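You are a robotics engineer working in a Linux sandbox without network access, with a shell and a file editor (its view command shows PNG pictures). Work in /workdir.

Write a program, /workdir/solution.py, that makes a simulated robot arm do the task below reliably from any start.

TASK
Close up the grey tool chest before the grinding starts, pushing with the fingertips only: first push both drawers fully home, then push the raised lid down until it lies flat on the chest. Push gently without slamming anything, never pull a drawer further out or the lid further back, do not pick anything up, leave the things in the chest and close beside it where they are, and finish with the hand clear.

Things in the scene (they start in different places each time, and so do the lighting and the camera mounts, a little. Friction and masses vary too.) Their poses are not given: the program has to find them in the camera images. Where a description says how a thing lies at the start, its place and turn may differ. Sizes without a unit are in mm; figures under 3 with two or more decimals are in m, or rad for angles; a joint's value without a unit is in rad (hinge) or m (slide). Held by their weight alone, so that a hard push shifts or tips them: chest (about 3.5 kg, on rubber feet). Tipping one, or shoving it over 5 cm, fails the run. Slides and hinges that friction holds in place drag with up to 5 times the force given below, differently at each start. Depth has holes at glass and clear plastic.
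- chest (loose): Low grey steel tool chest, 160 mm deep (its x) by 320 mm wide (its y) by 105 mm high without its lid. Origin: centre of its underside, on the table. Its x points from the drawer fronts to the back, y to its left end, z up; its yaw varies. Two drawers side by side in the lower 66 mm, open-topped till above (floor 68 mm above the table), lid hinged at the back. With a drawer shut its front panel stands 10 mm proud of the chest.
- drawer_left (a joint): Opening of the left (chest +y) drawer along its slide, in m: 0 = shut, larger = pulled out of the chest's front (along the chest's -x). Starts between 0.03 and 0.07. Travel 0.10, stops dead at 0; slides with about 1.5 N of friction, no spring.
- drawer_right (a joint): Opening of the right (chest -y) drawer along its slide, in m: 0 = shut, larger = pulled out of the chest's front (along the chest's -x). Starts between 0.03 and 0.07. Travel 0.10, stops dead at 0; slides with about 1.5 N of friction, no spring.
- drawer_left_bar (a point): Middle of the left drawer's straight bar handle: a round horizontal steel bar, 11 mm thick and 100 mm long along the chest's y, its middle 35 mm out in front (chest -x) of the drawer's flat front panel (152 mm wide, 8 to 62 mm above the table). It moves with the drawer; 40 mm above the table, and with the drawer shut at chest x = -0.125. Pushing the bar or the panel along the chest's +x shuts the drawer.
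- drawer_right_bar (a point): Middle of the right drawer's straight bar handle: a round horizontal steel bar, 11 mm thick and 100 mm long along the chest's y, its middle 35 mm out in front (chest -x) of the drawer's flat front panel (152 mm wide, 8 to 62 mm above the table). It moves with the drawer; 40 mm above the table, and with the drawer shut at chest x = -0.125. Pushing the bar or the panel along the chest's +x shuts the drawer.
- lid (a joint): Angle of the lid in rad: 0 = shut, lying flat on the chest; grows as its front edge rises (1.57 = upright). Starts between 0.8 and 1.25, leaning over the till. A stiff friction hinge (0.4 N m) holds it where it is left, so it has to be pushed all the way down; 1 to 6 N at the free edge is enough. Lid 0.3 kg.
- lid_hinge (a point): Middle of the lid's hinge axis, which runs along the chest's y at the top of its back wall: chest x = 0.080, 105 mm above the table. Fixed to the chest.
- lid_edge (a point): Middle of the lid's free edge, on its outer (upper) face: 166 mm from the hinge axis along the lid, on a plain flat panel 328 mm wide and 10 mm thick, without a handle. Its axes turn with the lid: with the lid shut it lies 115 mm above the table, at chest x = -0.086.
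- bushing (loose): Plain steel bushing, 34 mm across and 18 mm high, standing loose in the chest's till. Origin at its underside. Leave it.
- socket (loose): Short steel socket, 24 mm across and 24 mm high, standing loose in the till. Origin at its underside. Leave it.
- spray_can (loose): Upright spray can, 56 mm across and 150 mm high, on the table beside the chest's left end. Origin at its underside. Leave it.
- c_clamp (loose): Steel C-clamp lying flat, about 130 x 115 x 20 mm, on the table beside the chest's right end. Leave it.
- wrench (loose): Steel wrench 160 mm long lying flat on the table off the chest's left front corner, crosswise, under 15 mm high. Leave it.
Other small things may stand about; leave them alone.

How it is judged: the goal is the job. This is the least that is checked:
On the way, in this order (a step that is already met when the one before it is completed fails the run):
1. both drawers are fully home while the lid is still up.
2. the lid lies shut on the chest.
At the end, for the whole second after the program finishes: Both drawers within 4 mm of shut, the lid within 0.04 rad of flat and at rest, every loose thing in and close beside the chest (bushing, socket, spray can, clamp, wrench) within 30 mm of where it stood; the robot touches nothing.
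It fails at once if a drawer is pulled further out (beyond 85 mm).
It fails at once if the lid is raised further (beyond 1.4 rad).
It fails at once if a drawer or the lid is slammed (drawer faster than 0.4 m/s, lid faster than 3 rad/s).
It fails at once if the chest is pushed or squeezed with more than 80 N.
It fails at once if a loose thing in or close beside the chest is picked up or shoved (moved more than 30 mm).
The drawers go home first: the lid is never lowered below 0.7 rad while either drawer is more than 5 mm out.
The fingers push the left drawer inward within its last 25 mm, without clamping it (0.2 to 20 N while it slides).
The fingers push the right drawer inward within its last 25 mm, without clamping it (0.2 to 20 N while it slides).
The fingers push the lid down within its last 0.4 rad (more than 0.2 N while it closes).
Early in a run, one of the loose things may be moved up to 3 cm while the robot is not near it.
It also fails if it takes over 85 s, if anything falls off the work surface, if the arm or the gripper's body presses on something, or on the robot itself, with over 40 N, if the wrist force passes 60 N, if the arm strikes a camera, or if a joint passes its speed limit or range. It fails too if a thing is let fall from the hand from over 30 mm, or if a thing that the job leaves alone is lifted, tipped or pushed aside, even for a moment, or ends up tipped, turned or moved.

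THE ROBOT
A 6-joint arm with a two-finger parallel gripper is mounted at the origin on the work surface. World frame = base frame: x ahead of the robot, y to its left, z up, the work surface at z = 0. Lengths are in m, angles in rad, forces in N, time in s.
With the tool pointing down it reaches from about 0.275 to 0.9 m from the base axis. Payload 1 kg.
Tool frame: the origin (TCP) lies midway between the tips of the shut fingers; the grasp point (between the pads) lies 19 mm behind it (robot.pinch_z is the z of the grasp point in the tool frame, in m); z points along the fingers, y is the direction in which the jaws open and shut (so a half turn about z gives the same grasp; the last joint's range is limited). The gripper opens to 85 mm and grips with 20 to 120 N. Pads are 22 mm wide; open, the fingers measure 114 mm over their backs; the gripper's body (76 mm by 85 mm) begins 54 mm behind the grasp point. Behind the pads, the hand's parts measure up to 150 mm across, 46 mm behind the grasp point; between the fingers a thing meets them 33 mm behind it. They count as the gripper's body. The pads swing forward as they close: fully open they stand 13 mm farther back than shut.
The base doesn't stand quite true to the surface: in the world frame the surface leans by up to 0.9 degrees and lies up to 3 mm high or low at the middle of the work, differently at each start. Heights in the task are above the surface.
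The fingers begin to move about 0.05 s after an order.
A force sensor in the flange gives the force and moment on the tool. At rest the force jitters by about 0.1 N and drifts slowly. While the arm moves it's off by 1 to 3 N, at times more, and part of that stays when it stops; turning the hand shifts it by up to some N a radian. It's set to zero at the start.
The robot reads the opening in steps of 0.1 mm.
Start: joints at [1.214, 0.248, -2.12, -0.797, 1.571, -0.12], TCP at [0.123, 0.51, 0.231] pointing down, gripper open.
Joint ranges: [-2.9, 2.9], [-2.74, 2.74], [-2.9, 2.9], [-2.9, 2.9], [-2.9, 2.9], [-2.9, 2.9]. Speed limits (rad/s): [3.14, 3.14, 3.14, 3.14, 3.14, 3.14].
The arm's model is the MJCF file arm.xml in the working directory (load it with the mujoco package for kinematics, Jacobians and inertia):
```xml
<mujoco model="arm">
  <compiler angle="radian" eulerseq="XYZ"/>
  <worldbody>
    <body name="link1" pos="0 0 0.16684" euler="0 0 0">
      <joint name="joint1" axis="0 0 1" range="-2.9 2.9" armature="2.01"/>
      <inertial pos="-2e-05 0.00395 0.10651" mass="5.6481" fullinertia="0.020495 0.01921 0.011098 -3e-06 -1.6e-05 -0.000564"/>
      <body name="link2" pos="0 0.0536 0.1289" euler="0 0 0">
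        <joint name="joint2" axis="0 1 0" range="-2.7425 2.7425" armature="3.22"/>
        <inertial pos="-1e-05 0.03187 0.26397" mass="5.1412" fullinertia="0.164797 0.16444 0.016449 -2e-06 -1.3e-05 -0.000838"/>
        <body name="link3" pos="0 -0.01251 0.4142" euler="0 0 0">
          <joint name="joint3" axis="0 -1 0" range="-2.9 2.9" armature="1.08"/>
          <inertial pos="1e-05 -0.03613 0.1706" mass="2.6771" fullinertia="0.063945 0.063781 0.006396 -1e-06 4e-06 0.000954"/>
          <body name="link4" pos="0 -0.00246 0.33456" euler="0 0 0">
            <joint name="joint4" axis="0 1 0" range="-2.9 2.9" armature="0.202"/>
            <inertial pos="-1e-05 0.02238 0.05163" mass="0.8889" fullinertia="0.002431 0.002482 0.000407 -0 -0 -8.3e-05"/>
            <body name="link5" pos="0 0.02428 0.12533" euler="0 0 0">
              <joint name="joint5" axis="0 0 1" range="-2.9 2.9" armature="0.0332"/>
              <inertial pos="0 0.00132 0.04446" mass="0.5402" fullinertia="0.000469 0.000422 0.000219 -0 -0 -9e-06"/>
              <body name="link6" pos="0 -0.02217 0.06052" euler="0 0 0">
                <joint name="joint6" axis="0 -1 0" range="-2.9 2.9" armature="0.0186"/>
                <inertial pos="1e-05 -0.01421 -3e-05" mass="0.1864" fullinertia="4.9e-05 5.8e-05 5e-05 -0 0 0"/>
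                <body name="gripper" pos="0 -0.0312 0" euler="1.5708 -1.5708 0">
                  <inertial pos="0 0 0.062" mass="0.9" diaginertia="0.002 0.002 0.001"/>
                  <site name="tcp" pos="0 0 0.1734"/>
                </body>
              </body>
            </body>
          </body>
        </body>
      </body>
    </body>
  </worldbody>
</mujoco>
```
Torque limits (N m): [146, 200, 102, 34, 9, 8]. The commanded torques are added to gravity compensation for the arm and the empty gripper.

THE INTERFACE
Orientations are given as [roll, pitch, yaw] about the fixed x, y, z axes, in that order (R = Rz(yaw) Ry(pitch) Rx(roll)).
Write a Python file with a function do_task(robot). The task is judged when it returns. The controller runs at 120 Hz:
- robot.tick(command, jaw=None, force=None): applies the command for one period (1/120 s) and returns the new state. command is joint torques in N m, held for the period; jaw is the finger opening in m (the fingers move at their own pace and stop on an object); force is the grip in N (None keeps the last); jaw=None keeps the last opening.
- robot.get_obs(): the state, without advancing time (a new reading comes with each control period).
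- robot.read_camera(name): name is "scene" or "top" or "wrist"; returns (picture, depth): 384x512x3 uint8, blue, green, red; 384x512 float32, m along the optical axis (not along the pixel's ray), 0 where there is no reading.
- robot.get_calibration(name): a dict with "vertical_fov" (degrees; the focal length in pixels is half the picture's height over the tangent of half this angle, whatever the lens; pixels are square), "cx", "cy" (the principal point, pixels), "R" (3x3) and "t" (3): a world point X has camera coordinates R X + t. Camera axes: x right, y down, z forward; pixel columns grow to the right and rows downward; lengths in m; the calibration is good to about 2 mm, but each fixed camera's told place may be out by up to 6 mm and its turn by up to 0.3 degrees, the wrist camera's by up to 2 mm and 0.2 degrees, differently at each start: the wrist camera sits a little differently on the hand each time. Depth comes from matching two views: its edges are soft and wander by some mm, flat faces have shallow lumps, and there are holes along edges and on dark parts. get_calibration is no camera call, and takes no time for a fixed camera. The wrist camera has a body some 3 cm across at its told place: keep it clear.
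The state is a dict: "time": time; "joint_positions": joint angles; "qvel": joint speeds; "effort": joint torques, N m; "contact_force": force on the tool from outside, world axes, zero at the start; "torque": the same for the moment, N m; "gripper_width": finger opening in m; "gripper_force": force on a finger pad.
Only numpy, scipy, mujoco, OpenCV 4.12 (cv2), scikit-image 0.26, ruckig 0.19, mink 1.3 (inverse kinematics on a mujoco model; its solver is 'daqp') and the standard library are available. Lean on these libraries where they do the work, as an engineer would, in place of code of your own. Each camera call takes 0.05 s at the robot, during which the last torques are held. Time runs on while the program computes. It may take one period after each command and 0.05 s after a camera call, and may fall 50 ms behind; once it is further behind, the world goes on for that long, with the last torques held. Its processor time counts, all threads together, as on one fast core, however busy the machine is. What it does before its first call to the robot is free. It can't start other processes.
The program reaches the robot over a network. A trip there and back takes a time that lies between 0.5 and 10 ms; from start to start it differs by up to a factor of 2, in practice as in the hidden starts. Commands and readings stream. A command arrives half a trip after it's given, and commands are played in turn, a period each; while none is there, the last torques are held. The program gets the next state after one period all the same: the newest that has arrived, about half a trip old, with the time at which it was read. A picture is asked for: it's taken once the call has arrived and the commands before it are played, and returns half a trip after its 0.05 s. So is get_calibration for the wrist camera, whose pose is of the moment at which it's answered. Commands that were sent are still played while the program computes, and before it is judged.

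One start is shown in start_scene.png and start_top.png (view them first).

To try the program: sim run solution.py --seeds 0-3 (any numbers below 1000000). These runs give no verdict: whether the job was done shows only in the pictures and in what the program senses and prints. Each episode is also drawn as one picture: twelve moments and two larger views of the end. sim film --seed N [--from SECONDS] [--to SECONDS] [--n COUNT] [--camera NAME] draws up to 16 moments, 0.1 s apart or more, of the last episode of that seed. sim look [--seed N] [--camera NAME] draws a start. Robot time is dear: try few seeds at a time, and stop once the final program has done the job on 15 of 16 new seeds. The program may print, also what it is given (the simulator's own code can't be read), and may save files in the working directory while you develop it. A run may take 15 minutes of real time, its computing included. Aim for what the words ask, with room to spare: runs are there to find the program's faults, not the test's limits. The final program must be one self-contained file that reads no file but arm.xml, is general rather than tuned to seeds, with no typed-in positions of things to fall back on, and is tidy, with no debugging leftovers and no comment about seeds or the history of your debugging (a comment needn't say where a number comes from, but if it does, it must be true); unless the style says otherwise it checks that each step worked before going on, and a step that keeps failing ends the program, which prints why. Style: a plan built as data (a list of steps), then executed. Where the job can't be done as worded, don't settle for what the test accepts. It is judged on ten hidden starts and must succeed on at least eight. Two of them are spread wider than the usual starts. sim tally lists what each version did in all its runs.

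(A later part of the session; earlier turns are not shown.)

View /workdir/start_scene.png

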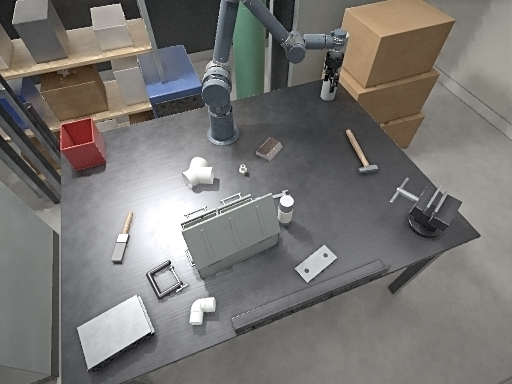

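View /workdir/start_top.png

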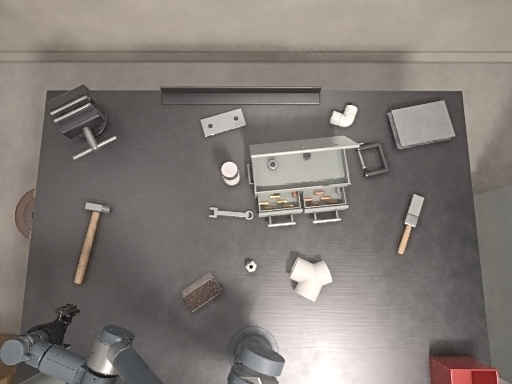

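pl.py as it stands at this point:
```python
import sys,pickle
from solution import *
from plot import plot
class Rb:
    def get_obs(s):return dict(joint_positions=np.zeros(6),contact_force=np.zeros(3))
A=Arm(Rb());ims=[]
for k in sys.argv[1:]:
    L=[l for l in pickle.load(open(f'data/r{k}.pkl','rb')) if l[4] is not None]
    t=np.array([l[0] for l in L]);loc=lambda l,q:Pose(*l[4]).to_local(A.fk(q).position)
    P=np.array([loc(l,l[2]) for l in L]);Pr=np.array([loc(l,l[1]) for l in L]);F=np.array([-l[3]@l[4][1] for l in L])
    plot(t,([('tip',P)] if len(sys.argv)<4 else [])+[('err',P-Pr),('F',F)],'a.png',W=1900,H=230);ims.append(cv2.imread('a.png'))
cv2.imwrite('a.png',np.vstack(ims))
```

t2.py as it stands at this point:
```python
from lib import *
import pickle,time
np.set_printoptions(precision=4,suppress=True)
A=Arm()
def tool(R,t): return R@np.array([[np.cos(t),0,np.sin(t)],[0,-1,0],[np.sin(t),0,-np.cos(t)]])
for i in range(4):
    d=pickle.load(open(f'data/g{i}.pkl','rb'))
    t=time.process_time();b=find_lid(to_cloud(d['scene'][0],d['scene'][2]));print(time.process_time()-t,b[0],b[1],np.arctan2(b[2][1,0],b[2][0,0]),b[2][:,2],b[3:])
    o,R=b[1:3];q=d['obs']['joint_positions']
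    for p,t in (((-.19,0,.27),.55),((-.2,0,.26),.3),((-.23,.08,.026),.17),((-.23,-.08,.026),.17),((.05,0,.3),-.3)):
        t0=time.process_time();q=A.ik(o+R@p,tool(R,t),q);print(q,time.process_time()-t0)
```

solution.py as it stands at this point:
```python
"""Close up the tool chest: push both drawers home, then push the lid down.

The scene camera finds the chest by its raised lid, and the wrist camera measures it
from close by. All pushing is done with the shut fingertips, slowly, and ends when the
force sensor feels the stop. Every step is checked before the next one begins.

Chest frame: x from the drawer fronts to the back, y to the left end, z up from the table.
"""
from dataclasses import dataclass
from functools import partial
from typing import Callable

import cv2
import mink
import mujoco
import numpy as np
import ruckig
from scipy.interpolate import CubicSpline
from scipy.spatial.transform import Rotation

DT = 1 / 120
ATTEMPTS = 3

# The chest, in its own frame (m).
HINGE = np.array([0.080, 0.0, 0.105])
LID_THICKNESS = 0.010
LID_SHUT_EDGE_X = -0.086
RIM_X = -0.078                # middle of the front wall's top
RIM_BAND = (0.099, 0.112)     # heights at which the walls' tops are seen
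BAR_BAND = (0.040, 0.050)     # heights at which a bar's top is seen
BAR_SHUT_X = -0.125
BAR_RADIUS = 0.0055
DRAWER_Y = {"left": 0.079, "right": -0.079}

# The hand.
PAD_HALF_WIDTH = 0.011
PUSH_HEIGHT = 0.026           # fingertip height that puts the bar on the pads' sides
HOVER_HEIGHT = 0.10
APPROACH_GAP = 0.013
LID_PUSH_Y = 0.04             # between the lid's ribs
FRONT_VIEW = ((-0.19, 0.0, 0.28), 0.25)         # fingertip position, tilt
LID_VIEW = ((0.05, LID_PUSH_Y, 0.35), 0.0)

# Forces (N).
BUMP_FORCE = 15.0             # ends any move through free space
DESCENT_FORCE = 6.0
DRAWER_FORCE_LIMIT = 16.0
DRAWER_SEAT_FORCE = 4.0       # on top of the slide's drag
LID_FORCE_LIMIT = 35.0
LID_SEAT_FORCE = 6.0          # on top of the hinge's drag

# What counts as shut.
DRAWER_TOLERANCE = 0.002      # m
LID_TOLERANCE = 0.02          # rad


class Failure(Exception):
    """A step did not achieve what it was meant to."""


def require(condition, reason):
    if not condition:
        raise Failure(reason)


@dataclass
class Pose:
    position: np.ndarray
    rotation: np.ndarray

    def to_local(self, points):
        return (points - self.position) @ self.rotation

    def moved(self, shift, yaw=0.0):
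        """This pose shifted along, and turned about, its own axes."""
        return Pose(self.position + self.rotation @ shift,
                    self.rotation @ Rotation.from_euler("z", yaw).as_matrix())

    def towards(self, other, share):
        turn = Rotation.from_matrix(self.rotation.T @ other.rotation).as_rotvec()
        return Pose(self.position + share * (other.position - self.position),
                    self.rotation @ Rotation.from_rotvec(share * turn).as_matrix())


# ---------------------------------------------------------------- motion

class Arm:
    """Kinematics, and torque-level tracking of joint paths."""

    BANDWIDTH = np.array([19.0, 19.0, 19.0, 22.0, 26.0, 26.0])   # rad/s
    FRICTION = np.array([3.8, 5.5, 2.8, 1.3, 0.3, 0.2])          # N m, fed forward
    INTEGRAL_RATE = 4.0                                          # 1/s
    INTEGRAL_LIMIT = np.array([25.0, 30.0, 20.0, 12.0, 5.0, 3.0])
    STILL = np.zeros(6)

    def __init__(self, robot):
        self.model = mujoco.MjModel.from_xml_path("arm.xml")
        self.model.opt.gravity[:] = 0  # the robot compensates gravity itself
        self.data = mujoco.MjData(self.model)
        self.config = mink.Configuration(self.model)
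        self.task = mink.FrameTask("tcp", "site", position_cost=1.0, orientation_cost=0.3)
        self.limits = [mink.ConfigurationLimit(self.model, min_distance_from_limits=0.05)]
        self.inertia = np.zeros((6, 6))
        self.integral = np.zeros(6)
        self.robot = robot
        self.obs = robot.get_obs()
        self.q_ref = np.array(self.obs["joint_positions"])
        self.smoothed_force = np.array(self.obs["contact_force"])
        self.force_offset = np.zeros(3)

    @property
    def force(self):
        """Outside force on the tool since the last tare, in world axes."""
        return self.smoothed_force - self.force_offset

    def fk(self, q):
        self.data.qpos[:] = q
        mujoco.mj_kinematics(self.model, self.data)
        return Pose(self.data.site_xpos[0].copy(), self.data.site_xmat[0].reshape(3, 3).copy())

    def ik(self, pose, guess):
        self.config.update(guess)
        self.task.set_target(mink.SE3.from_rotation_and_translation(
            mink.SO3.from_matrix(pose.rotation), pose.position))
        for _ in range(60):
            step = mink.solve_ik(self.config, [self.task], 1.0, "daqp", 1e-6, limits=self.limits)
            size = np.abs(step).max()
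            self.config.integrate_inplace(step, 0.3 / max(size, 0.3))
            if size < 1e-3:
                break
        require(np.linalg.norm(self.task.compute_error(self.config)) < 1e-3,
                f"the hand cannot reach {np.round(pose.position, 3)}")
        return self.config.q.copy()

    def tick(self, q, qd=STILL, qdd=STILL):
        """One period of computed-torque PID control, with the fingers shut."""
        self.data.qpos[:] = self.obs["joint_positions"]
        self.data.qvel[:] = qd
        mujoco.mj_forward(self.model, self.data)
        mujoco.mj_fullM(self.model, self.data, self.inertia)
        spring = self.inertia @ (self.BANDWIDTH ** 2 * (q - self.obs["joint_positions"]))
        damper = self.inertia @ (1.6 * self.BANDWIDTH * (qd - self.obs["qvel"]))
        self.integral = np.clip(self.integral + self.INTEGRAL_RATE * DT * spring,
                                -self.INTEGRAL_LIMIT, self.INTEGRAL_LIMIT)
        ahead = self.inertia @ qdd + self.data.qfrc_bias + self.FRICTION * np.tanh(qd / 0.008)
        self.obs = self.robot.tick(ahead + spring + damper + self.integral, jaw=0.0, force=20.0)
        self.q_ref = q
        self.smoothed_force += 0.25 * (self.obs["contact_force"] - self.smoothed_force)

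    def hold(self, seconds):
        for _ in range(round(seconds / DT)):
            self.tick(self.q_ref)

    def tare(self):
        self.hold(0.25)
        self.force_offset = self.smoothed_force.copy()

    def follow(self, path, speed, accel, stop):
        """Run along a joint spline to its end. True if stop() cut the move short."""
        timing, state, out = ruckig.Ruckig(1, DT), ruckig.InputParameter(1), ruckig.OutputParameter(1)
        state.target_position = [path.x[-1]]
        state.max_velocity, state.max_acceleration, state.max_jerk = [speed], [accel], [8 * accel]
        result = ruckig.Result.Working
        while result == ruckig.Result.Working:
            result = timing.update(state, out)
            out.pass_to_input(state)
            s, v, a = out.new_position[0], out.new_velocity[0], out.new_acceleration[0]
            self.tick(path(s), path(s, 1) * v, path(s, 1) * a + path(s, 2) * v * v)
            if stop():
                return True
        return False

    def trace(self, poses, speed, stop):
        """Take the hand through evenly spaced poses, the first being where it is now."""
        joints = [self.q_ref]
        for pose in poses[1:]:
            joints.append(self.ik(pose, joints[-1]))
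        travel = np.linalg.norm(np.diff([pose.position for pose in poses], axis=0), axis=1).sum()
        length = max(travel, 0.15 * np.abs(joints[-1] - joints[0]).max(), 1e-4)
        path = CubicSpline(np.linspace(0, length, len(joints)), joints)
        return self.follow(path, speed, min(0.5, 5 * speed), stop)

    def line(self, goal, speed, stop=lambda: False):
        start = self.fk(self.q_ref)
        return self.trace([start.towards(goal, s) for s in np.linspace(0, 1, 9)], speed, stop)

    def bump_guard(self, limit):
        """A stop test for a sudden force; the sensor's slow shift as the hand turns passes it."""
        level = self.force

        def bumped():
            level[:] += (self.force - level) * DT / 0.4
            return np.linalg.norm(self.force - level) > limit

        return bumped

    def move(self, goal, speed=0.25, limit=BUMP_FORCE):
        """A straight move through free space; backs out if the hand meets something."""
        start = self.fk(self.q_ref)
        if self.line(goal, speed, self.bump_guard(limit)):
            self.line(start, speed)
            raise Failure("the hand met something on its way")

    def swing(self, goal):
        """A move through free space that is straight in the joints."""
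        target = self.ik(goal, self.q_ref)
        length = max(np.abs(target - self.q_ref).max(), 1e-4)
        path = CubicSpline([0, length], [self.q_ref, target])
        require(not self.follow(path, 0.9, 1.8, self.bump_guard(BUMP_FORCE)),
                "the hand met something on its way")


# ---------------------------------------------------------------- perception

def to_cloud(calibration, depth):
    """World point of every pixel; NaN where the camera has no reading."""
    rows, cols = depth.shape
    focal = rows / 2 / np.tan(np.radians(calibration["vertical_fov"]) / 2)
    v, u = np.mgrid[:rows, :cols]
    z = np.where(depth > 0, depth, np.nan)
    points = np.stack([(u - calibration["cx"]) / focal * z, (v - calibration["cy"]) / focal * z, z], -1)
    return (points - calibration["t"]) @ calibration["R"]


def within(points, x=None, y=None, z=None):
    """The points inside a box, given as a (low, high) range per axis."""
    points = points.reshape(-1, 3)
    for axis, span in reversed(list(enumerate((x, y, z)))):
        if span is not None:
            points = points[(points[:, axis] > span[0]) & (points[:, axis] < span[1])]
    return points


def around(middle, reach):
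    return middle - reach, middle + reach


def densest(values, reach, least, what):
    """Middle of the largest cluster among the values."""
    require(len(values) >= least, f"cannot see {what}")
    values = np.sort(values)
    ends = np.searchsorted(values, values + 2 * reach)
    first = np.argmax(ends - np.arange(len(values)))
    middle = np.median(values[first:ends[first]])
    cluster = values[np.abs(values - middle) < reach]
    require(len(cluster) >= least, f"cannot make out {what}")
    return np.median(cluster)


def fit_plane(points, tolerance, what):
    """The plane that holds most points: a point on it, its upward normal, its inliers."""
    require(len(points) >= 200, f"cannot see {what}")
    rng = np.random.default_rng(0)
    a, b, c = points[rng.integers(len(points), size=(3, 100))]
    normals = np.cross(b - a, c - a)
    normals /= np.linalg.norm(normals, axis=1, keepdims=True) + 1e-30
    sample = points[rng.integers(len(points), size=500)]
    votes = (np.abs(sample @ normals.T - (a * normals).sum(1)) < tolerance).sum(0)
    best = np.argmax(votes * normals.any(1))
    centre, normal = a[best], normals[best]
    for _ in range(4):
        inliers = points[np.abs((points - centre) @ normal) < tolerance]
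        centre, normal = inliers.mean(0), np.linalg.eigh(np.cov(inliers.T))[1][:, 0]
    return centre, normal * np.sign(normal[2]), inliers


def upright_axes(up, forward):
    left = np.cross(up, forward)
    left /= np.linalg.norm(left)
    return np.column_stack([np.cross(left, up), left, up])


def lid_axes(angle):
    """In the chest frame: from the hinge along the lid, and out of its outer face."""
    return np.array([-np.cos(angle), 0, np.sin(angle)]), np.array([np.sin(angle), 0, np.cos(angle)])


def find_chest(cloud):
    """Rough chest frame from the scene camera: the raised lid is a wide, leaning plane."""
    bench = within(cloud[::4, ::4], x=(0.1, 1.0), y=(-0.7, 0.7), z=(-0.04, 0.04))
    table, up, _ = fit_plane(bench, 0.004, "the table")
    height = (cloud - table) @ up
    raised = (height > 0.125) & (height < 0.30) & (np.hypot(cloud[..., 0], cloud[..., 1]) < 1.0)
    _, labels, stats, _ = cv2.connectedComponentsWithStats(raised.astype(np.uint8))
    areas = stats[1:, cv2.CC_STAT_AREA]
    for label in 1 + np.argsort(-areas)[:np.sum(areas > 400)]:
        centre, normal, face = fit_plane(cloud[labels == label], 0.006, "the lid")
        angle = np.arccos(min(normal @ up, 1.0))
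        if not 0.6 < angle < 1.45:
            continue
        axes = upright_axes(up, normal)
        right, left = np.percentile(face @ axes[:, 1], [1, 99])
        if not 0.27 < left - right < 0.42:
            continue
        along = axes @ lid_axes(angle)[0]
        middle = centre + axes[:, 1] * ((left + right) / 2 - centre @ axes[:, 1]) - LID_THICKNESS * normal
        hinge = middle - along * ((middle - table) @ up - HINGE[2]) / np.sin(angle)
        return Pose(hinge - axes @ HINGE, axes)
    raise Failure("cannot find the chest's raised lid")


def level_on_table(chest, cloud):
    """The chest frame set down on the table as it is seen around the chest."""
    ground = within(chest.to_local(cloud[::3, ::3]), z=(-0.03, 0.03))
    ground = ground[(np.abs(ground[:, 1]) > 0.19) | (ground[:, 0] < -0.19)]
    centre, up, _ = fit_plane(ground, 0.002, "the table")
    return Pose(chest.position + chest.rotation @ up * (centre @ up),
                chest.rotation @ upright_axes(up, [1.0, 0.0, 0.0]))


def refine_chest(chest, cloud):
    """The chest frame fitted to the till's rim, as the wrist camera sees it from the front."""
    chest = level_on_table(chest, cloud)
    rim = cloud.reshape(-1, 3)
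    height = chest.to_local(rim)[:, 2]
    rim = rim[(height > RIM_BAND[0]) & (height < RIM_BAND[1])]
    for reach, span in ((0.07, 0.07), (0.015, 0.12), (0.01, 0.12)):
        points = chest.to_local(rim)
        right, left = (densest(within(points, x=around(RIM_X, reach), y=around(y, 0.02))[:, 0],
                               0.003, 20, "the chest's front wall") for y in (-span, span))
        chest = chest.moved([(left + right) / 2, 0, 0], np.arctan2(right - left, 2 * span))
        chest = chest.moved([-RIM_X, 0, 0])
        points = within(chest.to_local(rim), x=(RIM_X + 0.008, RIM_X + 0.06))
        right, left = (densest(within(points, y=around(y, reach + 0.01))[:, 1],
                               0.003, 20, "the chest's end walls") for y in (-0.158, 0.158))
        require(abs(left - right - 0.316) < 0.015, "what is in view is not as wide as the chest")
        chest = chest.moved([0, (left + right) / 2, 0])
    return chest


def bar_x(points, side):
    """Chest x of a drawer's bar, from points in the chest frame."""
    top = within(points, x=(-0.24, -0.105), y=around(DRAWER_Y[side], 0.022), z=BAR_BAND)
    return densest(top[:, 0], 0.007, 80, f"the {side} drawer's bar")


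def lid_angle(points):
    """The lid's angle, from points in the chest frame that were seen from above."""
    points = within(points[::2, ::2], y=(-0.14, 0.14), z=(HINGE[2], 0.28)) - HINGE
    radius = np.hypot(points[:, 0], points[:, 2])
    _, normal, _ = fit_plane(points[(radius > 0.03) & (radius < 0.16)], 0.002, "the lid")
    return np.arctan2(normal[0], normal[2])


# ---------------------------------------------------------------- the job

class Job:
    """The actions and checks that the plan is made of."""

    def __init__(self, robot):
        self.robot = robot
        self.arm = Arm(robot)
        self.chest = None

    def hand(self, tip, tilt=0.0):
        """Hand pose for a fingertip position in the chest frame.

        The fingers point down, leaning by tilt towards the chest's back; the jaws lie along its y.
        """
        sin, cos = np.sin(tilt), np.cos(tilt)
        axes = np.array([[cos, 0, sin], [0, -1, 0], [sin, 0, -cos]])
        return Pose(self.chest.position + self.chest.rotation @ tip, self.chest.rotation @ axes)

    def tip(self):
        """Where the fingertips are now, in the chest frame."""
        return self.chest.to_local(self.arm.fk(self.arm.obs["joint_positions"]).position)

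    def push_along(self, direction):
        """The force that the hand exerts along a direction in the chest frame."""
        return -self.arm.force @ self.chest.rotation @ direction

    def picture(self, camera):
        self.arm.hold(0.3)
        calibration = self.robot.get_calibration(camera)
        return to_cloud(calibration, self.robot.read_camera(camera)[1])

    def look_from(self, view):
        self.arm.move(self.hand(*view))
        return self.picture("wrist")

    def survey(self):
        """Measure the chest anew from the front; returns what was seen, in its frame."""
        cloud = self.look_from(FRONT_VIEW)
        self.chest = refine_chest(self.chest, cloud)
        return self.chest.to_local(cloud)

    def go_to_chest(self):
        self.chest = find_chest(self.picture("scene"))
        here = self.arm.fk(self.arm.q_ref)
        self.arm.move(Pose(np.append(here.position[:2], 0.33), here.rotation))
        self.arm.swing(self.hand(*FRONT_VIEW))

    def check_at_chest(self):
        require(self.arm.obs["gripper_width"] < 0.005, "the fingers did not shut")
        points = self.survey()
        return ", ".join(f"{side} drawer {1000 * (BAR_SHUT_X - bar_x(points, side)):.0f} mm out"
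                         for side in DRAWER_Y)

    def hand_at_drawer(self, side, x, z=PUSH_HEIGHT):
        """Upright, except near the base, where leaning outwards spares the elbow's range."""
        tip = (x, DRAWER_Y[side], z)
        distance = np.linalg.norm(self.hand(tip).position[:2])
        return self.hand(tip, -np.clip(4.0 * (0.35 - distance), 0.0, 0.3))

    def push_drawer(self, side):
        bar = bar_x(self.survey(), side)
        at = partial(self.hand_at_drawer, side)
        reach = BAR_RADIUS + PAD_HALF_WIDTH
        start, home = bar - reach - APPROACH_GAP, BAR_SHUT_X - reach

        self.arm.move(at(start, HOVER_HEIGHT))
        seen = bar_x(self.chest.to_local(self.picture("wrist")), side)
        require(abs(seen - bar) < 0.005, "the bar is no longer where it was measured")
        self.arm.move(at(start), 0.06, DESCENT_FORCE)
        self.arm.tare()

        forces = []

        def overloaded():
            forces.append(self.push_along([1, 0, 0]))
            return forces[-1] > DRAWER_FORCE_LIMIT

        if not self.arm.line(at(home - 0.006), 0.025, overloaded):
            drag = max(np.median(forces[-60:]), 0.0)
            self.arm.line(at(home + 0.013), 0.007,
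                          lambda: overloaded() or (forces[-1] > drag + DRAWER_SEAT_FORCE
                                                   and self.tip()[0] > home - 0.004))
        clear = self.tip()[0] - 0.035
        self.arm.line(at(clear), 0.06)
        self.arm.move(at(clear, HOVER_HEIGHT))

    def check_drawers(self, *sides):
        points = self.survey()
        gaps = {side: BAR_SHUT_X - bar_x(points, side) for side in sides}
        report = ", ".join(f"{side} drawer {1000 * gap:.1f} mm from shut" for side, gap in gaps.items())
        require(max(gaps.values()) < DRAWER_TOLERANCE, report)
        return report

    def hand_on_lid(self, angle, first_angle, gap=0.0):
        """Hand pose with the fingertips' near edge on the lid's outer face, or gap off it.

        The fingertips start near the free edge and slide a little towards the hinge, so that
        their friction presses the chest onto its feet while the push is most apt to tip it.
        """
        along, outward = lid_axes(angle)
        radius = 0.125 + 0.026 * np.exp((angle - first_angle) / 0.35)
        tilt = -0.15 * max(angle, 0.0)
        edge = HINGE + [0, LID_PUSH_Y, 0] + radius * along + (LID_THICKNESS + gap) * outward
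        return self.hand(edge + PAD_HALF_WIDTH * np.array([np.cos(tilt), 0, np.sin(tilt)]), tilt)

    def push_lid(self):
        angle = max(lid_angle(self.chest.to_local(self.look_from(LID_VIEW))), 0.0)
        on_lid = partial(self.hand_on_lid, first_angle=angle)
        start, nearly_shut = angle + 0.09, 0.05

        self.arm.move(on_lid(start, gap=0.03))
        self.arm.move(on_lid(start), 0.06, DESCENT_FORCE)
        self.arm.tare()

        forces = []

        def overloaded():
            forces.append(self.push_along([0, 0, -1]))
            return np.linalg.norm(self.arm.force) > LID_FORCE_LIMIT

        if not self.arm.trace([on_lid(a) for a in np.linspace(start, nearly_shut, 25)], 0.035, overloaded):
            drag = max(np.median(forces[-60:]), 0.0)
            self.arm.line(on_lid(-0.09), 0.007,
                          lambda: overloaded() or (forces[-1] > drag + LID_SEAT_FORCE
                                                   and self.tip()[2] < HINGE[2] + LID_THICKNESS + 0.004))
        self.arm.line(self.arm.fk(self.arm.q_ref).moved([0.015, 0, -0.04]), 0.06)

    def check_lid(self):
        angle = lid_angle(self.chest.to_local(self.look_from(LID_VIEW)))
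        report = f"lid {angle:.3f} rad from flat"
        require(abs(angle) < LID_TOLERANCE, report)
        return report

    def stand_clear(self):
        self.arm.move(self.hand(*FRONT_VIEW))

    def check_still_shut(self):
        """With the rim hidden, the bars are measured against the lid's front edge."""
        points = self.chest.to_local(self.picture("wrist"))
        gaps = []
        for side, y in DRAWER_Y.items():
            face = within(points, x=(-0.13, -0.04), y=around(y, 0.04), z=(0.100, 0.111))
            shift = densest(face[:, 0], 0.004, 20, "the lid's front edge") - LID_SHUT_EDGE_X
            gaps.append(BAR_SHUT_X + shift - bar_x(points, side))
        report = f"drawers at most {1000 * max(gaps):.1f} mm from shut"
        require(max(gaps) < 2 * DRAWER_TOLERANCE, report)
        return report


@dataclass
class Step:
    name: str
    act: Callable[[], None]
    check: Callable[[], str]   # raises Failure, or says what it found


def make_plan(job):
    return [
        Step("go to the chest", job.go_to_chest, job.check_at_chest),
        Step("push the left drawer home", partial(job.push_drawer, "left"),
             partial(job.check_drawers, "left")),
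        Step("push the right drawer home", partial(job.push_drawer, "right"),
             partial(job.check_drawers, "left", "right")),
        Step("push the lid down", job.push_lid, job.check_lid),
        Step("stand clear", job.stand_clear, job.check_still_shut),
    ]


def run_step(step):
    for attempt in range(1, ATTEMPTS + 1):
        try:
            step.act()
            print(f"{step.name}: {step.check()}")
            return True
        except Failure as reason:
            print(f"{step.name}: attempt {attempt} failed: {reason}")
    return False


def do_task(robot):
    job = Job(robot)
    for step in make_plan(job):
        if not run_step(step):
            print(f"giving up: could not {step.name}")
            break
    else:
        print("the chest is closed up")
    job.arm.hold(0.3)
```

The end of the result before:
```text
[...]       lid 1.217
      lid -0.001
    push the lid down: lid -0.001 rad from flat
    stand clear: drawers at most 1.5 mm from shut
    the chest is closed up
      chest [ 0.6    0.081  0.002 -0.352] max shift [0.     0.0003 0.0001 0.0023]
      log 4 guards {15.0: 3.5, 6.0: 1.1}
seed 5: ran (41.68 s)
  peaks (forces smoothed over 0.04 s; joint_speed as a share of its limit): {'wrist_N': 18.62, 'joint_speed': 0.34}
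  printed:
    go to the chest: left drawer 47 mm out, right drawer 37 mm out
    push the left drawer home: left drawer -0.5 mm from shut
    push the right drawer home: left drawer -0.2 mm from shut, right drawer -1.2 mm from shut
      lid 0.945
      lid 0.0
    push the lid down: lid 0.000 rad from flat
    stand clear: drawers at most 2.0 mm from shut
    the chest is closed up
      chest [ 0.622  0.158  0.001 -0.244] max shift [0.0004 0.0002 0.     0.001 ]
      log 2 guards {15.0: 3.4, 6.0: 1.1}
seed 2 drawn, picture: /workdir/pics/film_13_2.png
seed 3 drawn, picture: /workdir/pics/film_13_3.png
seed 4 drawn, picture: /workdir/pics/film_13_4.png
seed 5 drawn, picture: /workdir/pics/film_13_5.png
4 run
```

```bash
cd /workdir; python pl.py 2 3 4 5; cat > t7.py <<'E'
from solution import *
ims=[]
for i in (2,3,4,5):
    Q=np.load(f'data/last{i}.npy');print([bar_x(Q,s) for s in DRAWER_Y]);Q=Q[np.isfinite(Q[...,0])]
    img=np.full((700,450,3),255,np.uint8);k=5500
    for g in np.arange(-.14,-.05,.01):cv2.line(img,(int((g+.14)*k),0),(int((g+.14)*k),700),(220,220,220) if abs(g+.08)>1e-4 else (0,0,0))
    for g in np.arange(0,.125,.01):cv2.line(img,(0,int(690-g*k)),(900,int(690-g*k)),(220,220,220))
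    for yy,col in((.08,(0,0,255)),(-.08,(255,0,0))):
        S=Q[abs(Q[:,1]-yy)<.022]
        u=((S[:,0]+.14)*k).astype(int);v=(690-S[:,2]*k).astype(int);ok=(u>=0)&(u<450)&(v>=0)&(v<700);img[v[ok],u[ok]]=col
    ims.append(img)
cv2.imwrite('b.png',np.hstack(ims))
E
python t7.py
```

View /workdir/a.png

View /workdir/b.png

```text
[np.float32(-0.12427832), np.float32(-0.12426028)]
[np.float32(-0.124306455), np.float32(-0.12403532)]
[np.float32(-0.1242203), np.float32(-0.12434786)]
[np.float32(-0.12421343), np.float32(-0.12319675)]
```

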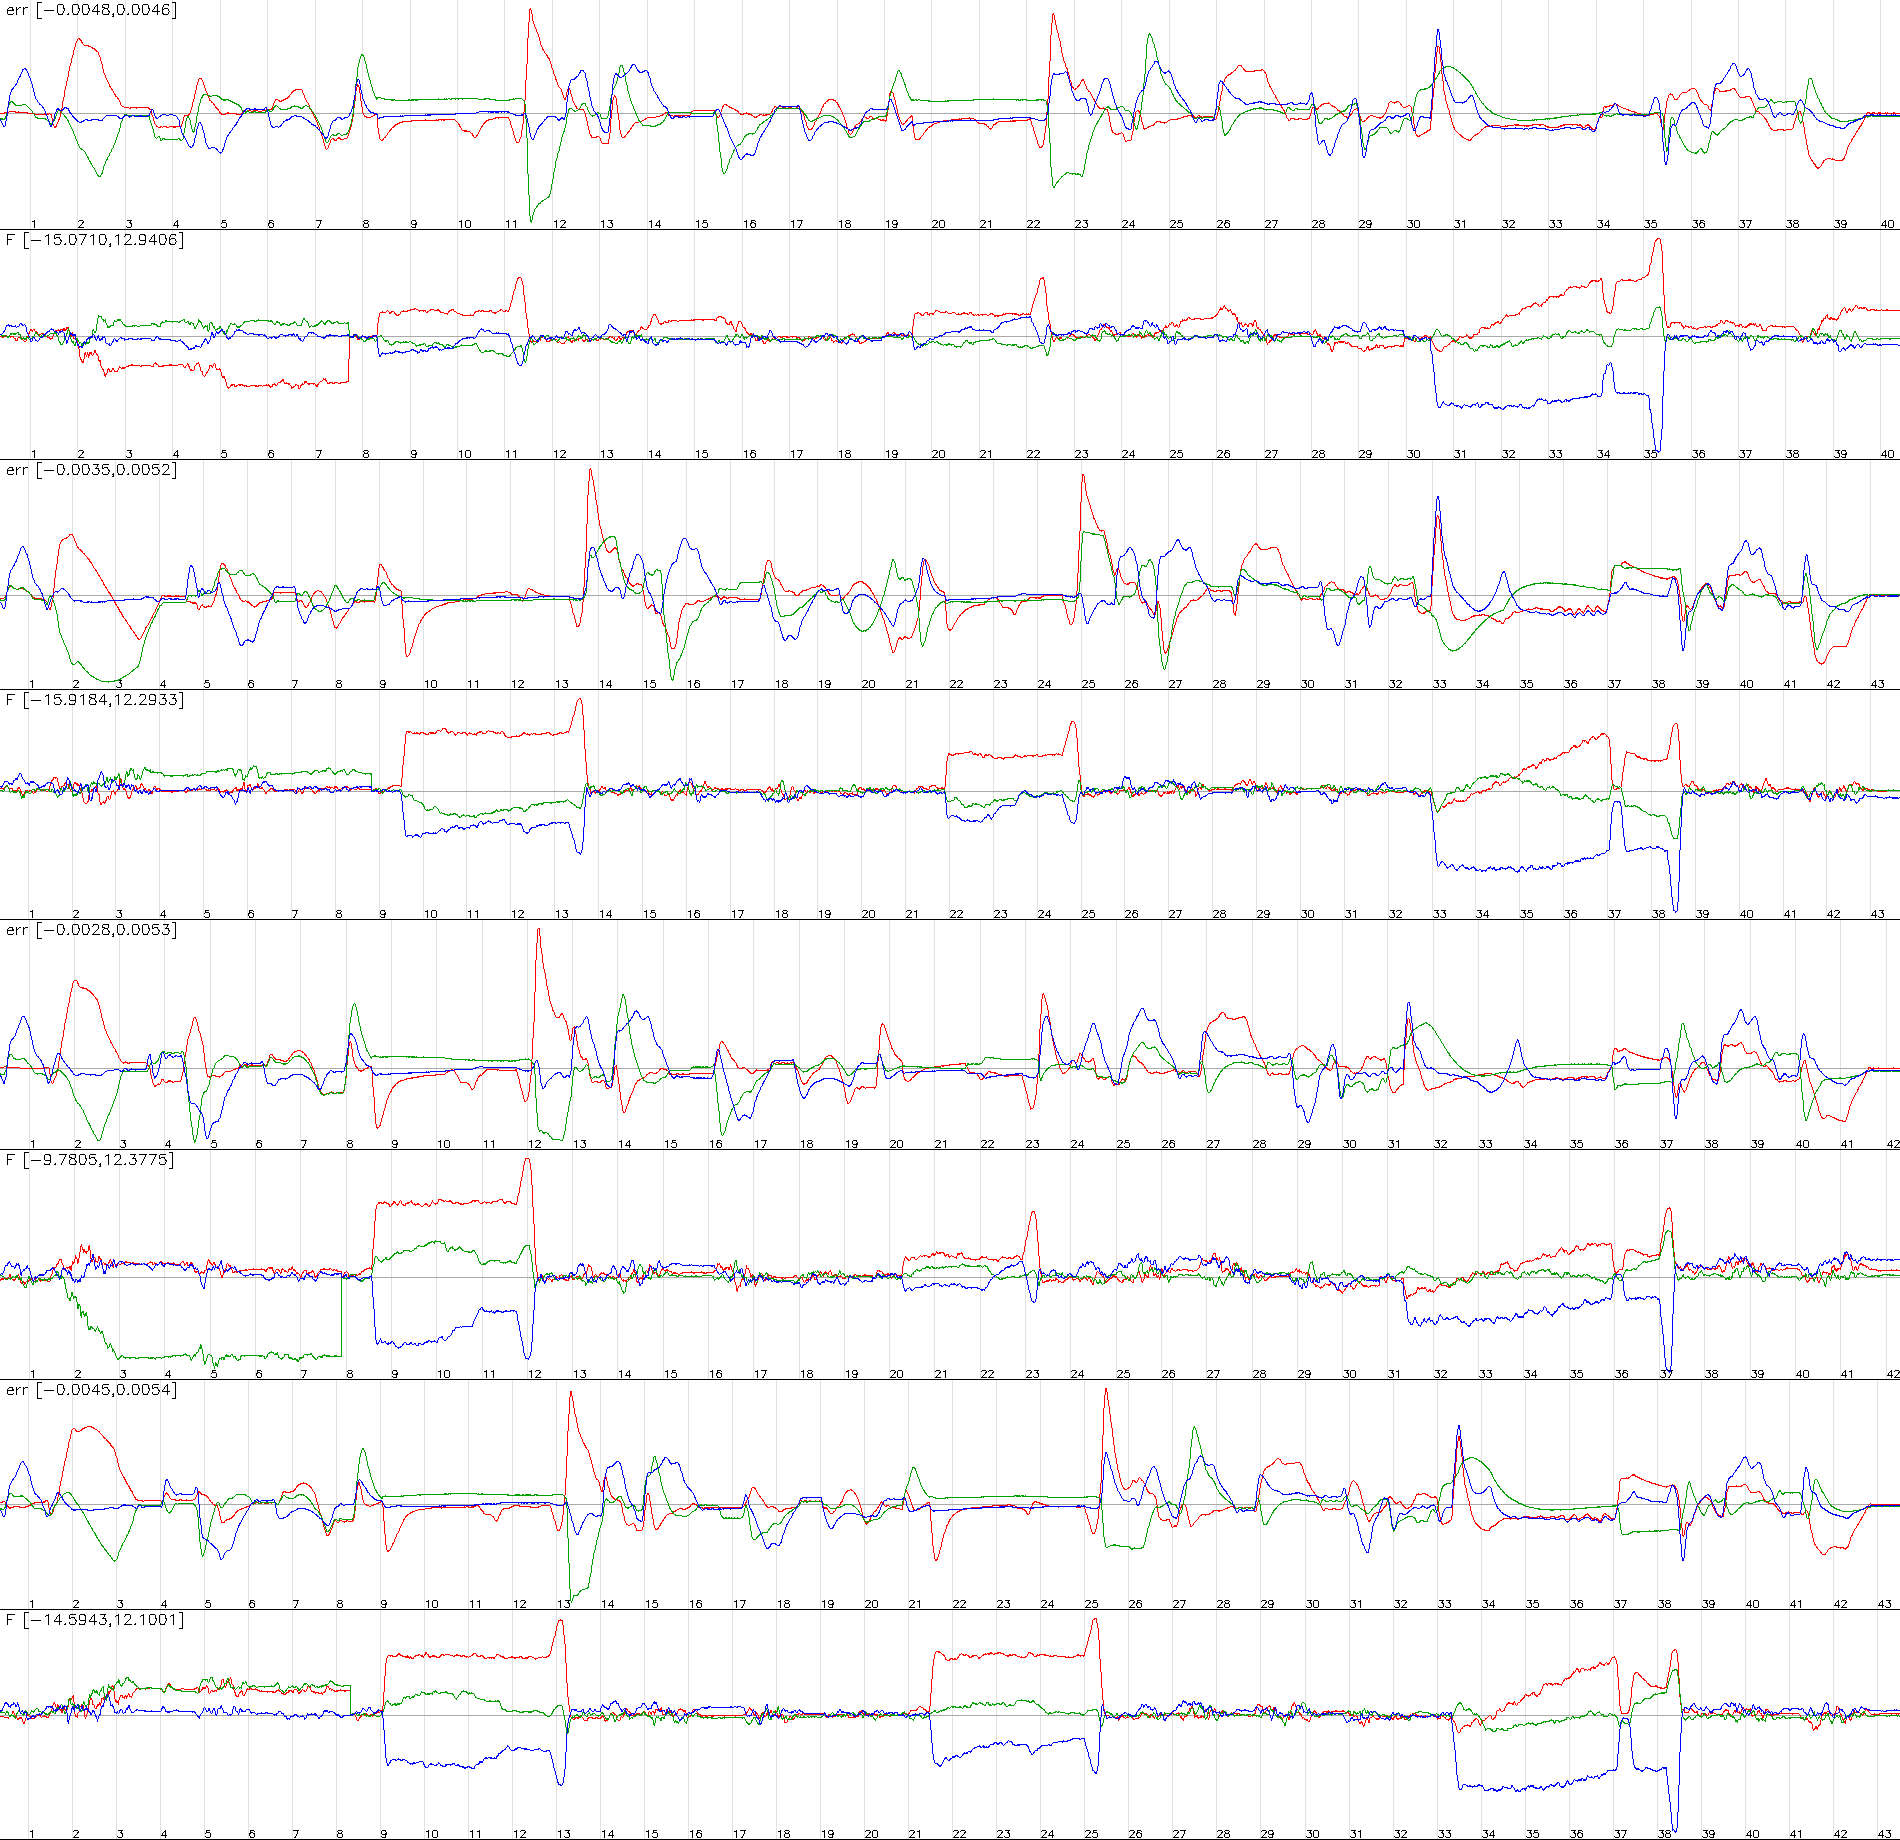

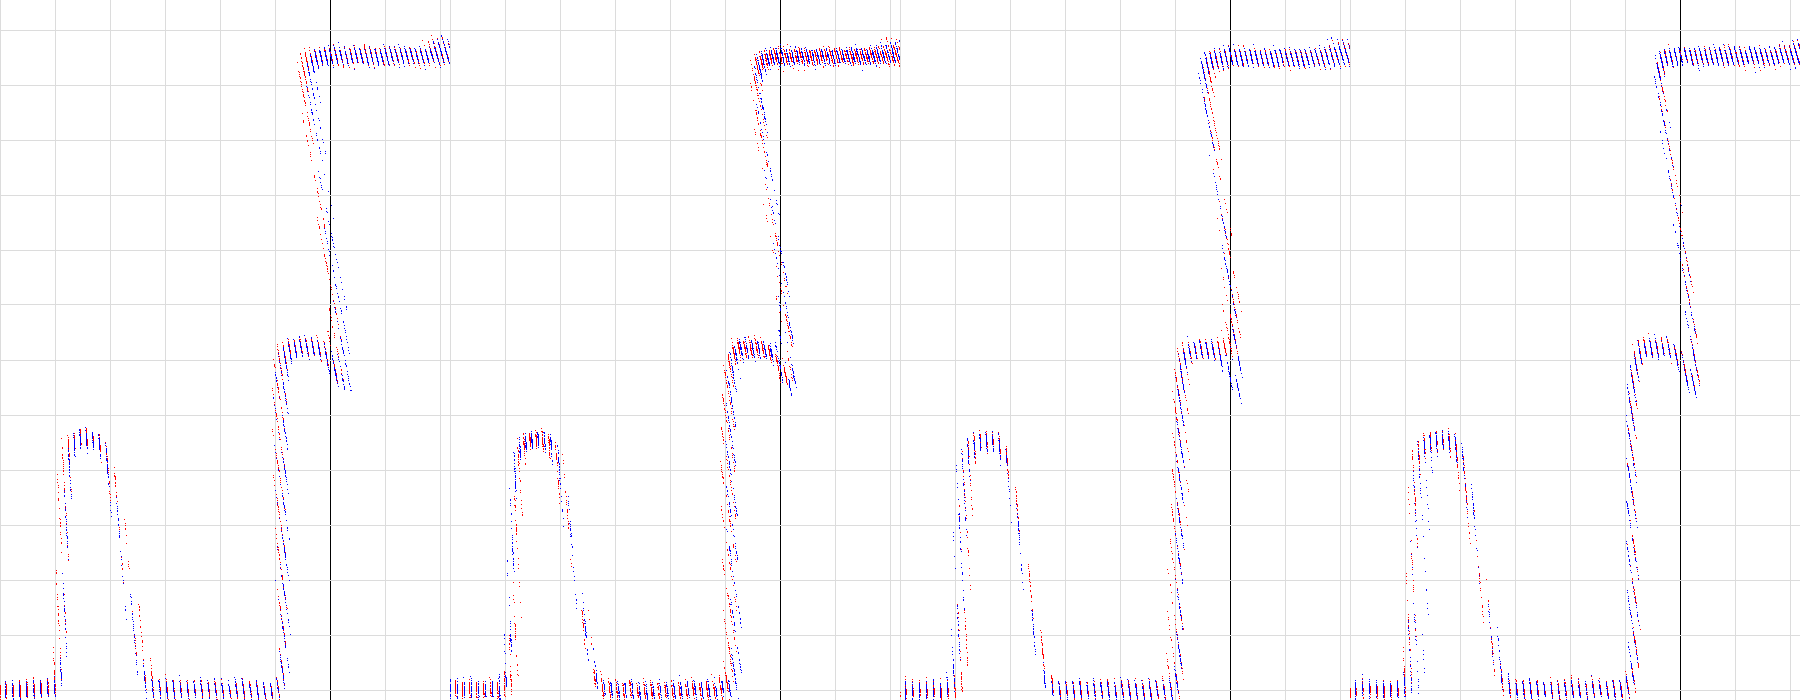

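```bash
cd /workdir; sed -i 's/^LID_SHUT_EDGE_X = -0.086$/LID_SHUT_EDGE_X = -0.084      # the shut lid'"'"'s front edge, as the wrist camera sees it/' solution.py; grep -n "^LID_SHUT" solution.py
cat solution.py - > fault.py <<'E'
_pd,_pl,_tr,_gc=Job.push_drawer,Job.push_lid,Arm.trace,Job.go_to_chest
S=dict(mode=None,d=0,l=0)
def gc(s):
    _gc(s);s.chest=s.chest.moved([.025,-.025,0],.08)
def pd(s,side):
    S['job']=s;S['d']+=1;S['mode']='d' if S['d']==1 else None;_pd(s,side);S['mode']=None
def pl(s):
    S['l']+=1;S['mode']='l' if S['l']==1 else None;_pl(s);S['mode']=None
def tr(s,poses,speed,stop):
    if S['mode']=='d' and speed==.025: return _tr(s,poses,speed,lambda:stop() or S['job'].tip()[0]>-.152)
    if S['mode']=='l' and speed==.035: return _tr(s,poses,speed,lambda:stop() or S['job'].tip()[2]<.145)
    return _tr(s,poses,speed,stop)
Job.push_drawer,Job.push_lid,Arm.trace,Job.go_to_chest=pd,pl,tr,gc
E
sim run fault.py --seeds 6
```

```text
27:LID_SHUT_EDGE_X = -0.084      # the shut lid's front edge, as the wrist camera sees it
seed 6: ran (20.5 s)
  peaks (forces smoothed over 0.04 s; joint_speed as a share of its limit): {'wrist_N': 13.69, 'joint_speed': 0.29}
  printed:
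    go to the chest: left drawer 63 mm out, right drawer 47 mm out
    push the left drawer home: attempt 1 failed: what is in view is not as wide as the chest
    push the left drawer home: attempt 2 failed: what is in view is not as wide as the chest
    push the left drawer home: attempt 3 failed: what is in view is not as wide as the chest
    giving up: could not push the left drawer home
seed 6 drawn, picture: /workdir/pics/film_14_6.png
1 run
```

View /workdir/pics/film_14_6.png

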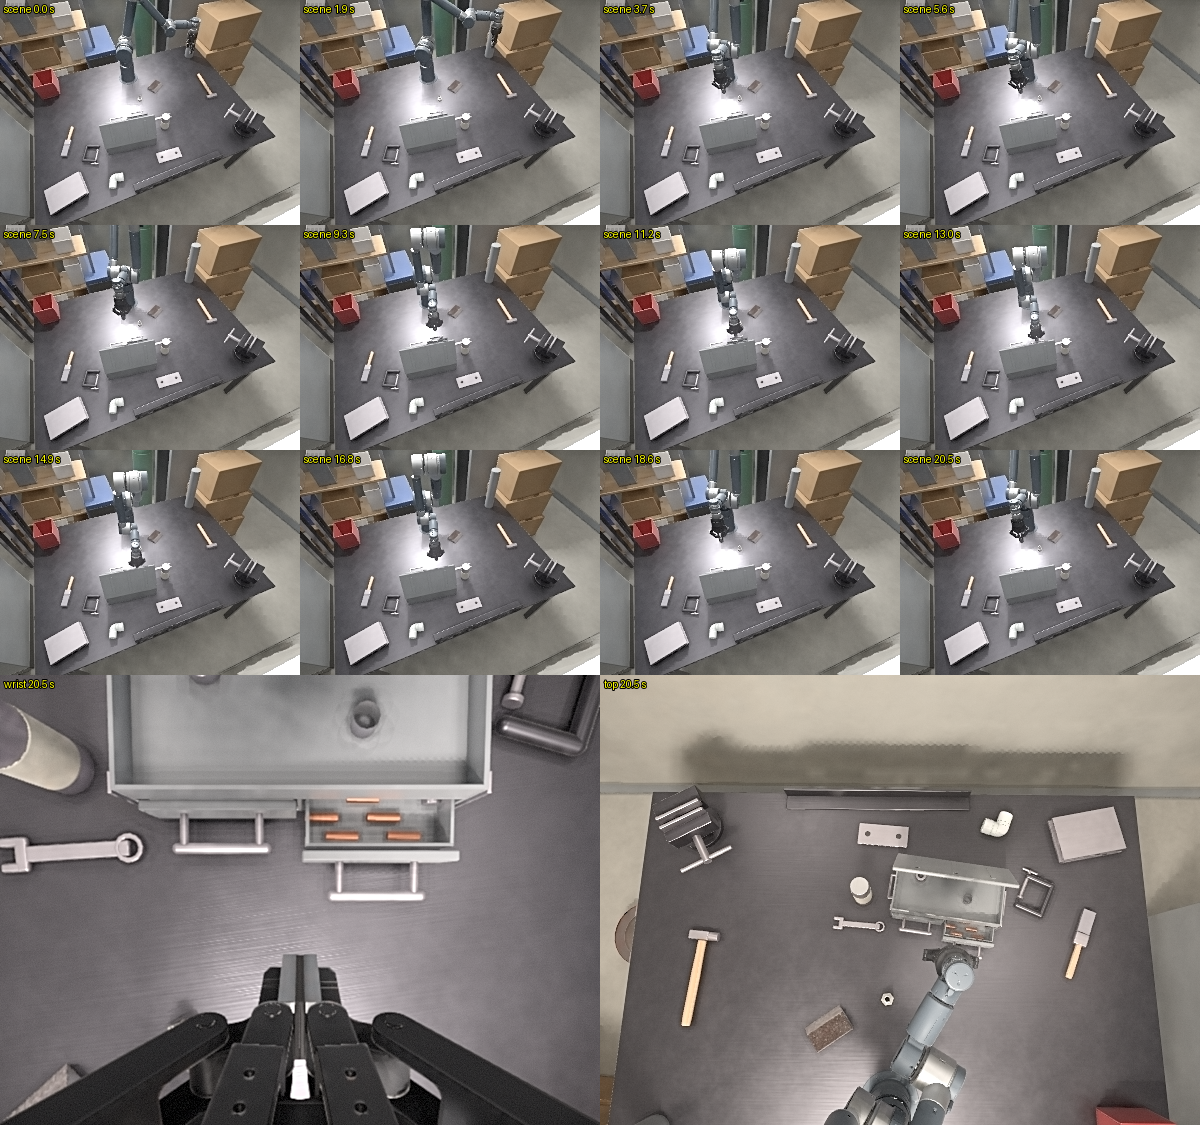

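```bash
cd /workdir; python - <<'E'
s=open('solution.py').read()
def rep(a,b):
    global s
    assert s.count(a)==1,a; s=s.replace(a,b)
a=s.index("        points = within(chest.to_local(rim), x=(RIM_X + 0.008")
b=s.index("    return chest\n\n\ndef bar_x")
s=s[:a]+'''        across = within(chest.to_local(rim), x=(RIM_X + 0.008, RIM_X + 0.06))[:, 1]
        chest = chest.moved([0, middle_of_end_walls(across, reach), 0])
'''+s[b:]
rep('''def refine_chest(''','''def middle_of_end_walls(across, reach):
    """The y that has a wall on both sides; one side alone might be the spray can."""
    middles = np.arange(-reach, reach, 0.001)
    sides = [np.abs(across - y - middles[:, None]) < 0.004 for y in (-END_WALL_Y, END_WALL_Y)]
    support = np.minimum(*(side.sum(1) for side in sides))
    best = np.argmax(support)
    require(support[best] >= 20, "cannot make out the chest's end walls")
    return np.mean([np.median(across[side[best]]) for side in sides])


def refine_chest(''')
rep("RIM_BAND = (","END_WALL_Y = 0.158            # middle of an end wall's top\nRIM_BAND = (")
rep("(height > 0.125) & (height < 0.30)","(height > ABOVE_CAN) & (height < 0.30)")
rep("\n\n# The hand.","\nABOVE_CAN = 0.16              # a height that the raised lid passes and the spray can does not\n\n# The hand.")
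rep("areas > 400","areas > 300")
rep('''        chest = chest.moved([-RIM_X, 0, 0])
''','''        chest = chest.moved([-RIM_X, 0, 0])
''')
open('solution.py','w').write(s)
E
python t5.py | head -30; python -c "
from solution import *;import pickle
for i in range(4):
    d=pickle.load(open(f'data/g{i}.pkl','rb'));c=find_chest(to_cloud(d['scene'][0],d['scene'][2]));print(c.position,c.rotation[1,0])"
(cat solution.py; sed -n '/^_pd,_pl/,$p' fault.py) > fault2.py; sim run fault2.py --seeds 6
```

```text
coarse [ 0.6103 -0.0028  0.0121] -0.23736852950580867 0.03870849799999987
[ 0.6106 -0.0042  0.003 ] -0.2295 [ 0.0021 -0.0099  0.9999] [np.float64(-0.182), np.float64(-0.1752)] 0.104
[ 0.6108 -0.004   0.0029] -0.2259 [ 0.0022 -0.0099  0.9999] [np.float64(-0.1821), np.float64(-0.1756)] 0.158
[ 0.6106 -0.0042  0.003 ] -0.2295 [ 0.0022 -0.0099  0.9999] [np.float64(-0.182), np.float64(-0.1752)] 0.144
[ 0.6106 -0.0042  0.003 ] -0.2295 [ 0.0021 -0.0099  0.9999] [np.float64(-0.182), np.float64(-0.1752)] 0.16
[ 0.6106 -0.0042  0.003 ] -0.2295 [ 0.0022 -0.0099  0.9999] [np.float64(-0.182), np.float64(-0.1752)] 0.129
[ 0.6106 -0.0042  0.0029] -0.2296 [ 0.0022 -0.0099  0.9999] [np.float64(-0.1821), np.float64(-0.1752)] 0.172
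hover -0.18073072401800994
[-0.1512  0.1503]
fric [np.float64(5.26), np.float64(7.13), np.float64(3.47), np.float64(1.6), np.float64(0.47), np.float64(0.27)]
coarse [ 0.6006  0.157  -0.0071] -0.02360814850860709 0.09646848100000005
[ 0.5969  0.1575 -0.0011] -0.0266 [0.0149 0.0016 0.9999] [np.float64(-0.1842), np.float64(-0.1783)] 0.144
[ 0.597   0.1574 -0.0011] -0.0277 [0.0148 0.0017 0.9999] [np.float64(-0.1848), np.float64(-0.1783)] 0.145
[ 0.5969  0.1575 -0.0011] -0.0266 [0.0148 0.0016 0.9999] [np.float64(-0.1842), np.float64(-0.1783)] 0.157
[ 0.5969  0.1575 -0.0011] -0.0266 [0.0149 0.0016 0.9999] [np.float64(-0.1842), np.float64(-0.1783)] 0.158
[ 0.5969  0.1575 -0.0011] -0.0266 [0.0149 0.0016 0.9999] [np.float64(-0.1842), np.float64(-0.1782)] 0.13
[ 0.5969  0.1574 -0.0011] -0.0266 [0.0148 0.0016 0.9999] [np.float64(-0.1842), np.float64(-0.1783)] 0.144
hover -0.18313169328166112
[-0.1517  0.1511]
fric [np.float64(4.69), np.float64(7.14), np.float64(3.47), np.float64(1.6), np.float64(0.48), np.float64(0.26)]
coarse [ 0.5894 -0.1387 -0.0044] -0.662842328789486 0.08007818800000033
[ 0.5833 -0.1458 -0.0019] -0.6645 [ 0.0001 -0.0093  1.    ] [np.float64(-0.1878), np.float64(-0.179)] 0.127
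[ 0.5831 -0.1456 -0.0019] -0.6637 [ 0.0001 -0.0094  1.    ] [np.float64(-0.1875), np.float64(-0.1789)] 0.143
[ 0.5833 -0.1458 -0.0019] -0.6644 [ 0.0001 -0.0093  1.    ] [np.float64(-0.1878), np.float64(-0.179)] 0.143
[ 0.5833 -0.1458 -0.0019] -0.6645 [ 0.0001 -0.0092  1.    ] [np.float64(-0.1878), np.float64(-0.179)] 0.158
[ 0.5833 -0.1458 -0.0019] -0.6644 [ 0.0002 -0.0093  1.    ] [np.float64(-0.1878), np.float64(-0.179)] 0.132
[ 0.5833 -0.1458 -0.0019] -0.6645 [ 0.0001 -0.0093  1.    ] [np.float64(-0.1878), np.float64(-0.179)] 0.14
hover -0.1863974398642378
[-0.1517  0.152 ]
fric [np.float64(4.85), np.float64(7.14), np.float64(3.47), np.float64(1.6), np.float64(0.48), np.float64(0.27)]
[ 0.58835121 -0.13798576 -0.00431184] -0.6653139886328912
[ 0.61052796 -0.00254942  0.01207477] -0.23338578682227665
[ 0.62526087 -0.12046368 -0.0040769 ] 0.2841006719994498
[ 0.60114687  0.15663587 -0.00745526] -0.02317914972599746
seed 6: ran (60.78 s)
  peaks (forces smoothed over 0.04 s; joint_speed as a share of its limit): {'wrist_N': 16.65, 'joint_speed': 0.34}
  printed:
    go to the chest: left drawer 63 mm out, right drawer 47 mm out
    push the left drawer home: attempt 1 failed: left drawer 10.2 mm from shut
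    push the left drawer home: left drawer -0.2 mm from shut
    push the right drawer home: left drawer 0.4 mm from shut, right drawer -0.3 mm from shut
    push the lid down: attempt 1 failed: lid 0.249 rad from flat
    push the lid down: lid -0.000 rad from flat
    stand clear: drawers at most 0.1 mm from shut
    the chest is closed up
seed 6 drawn, picture: /workdir/pics/film_15_6.png
1 run
```

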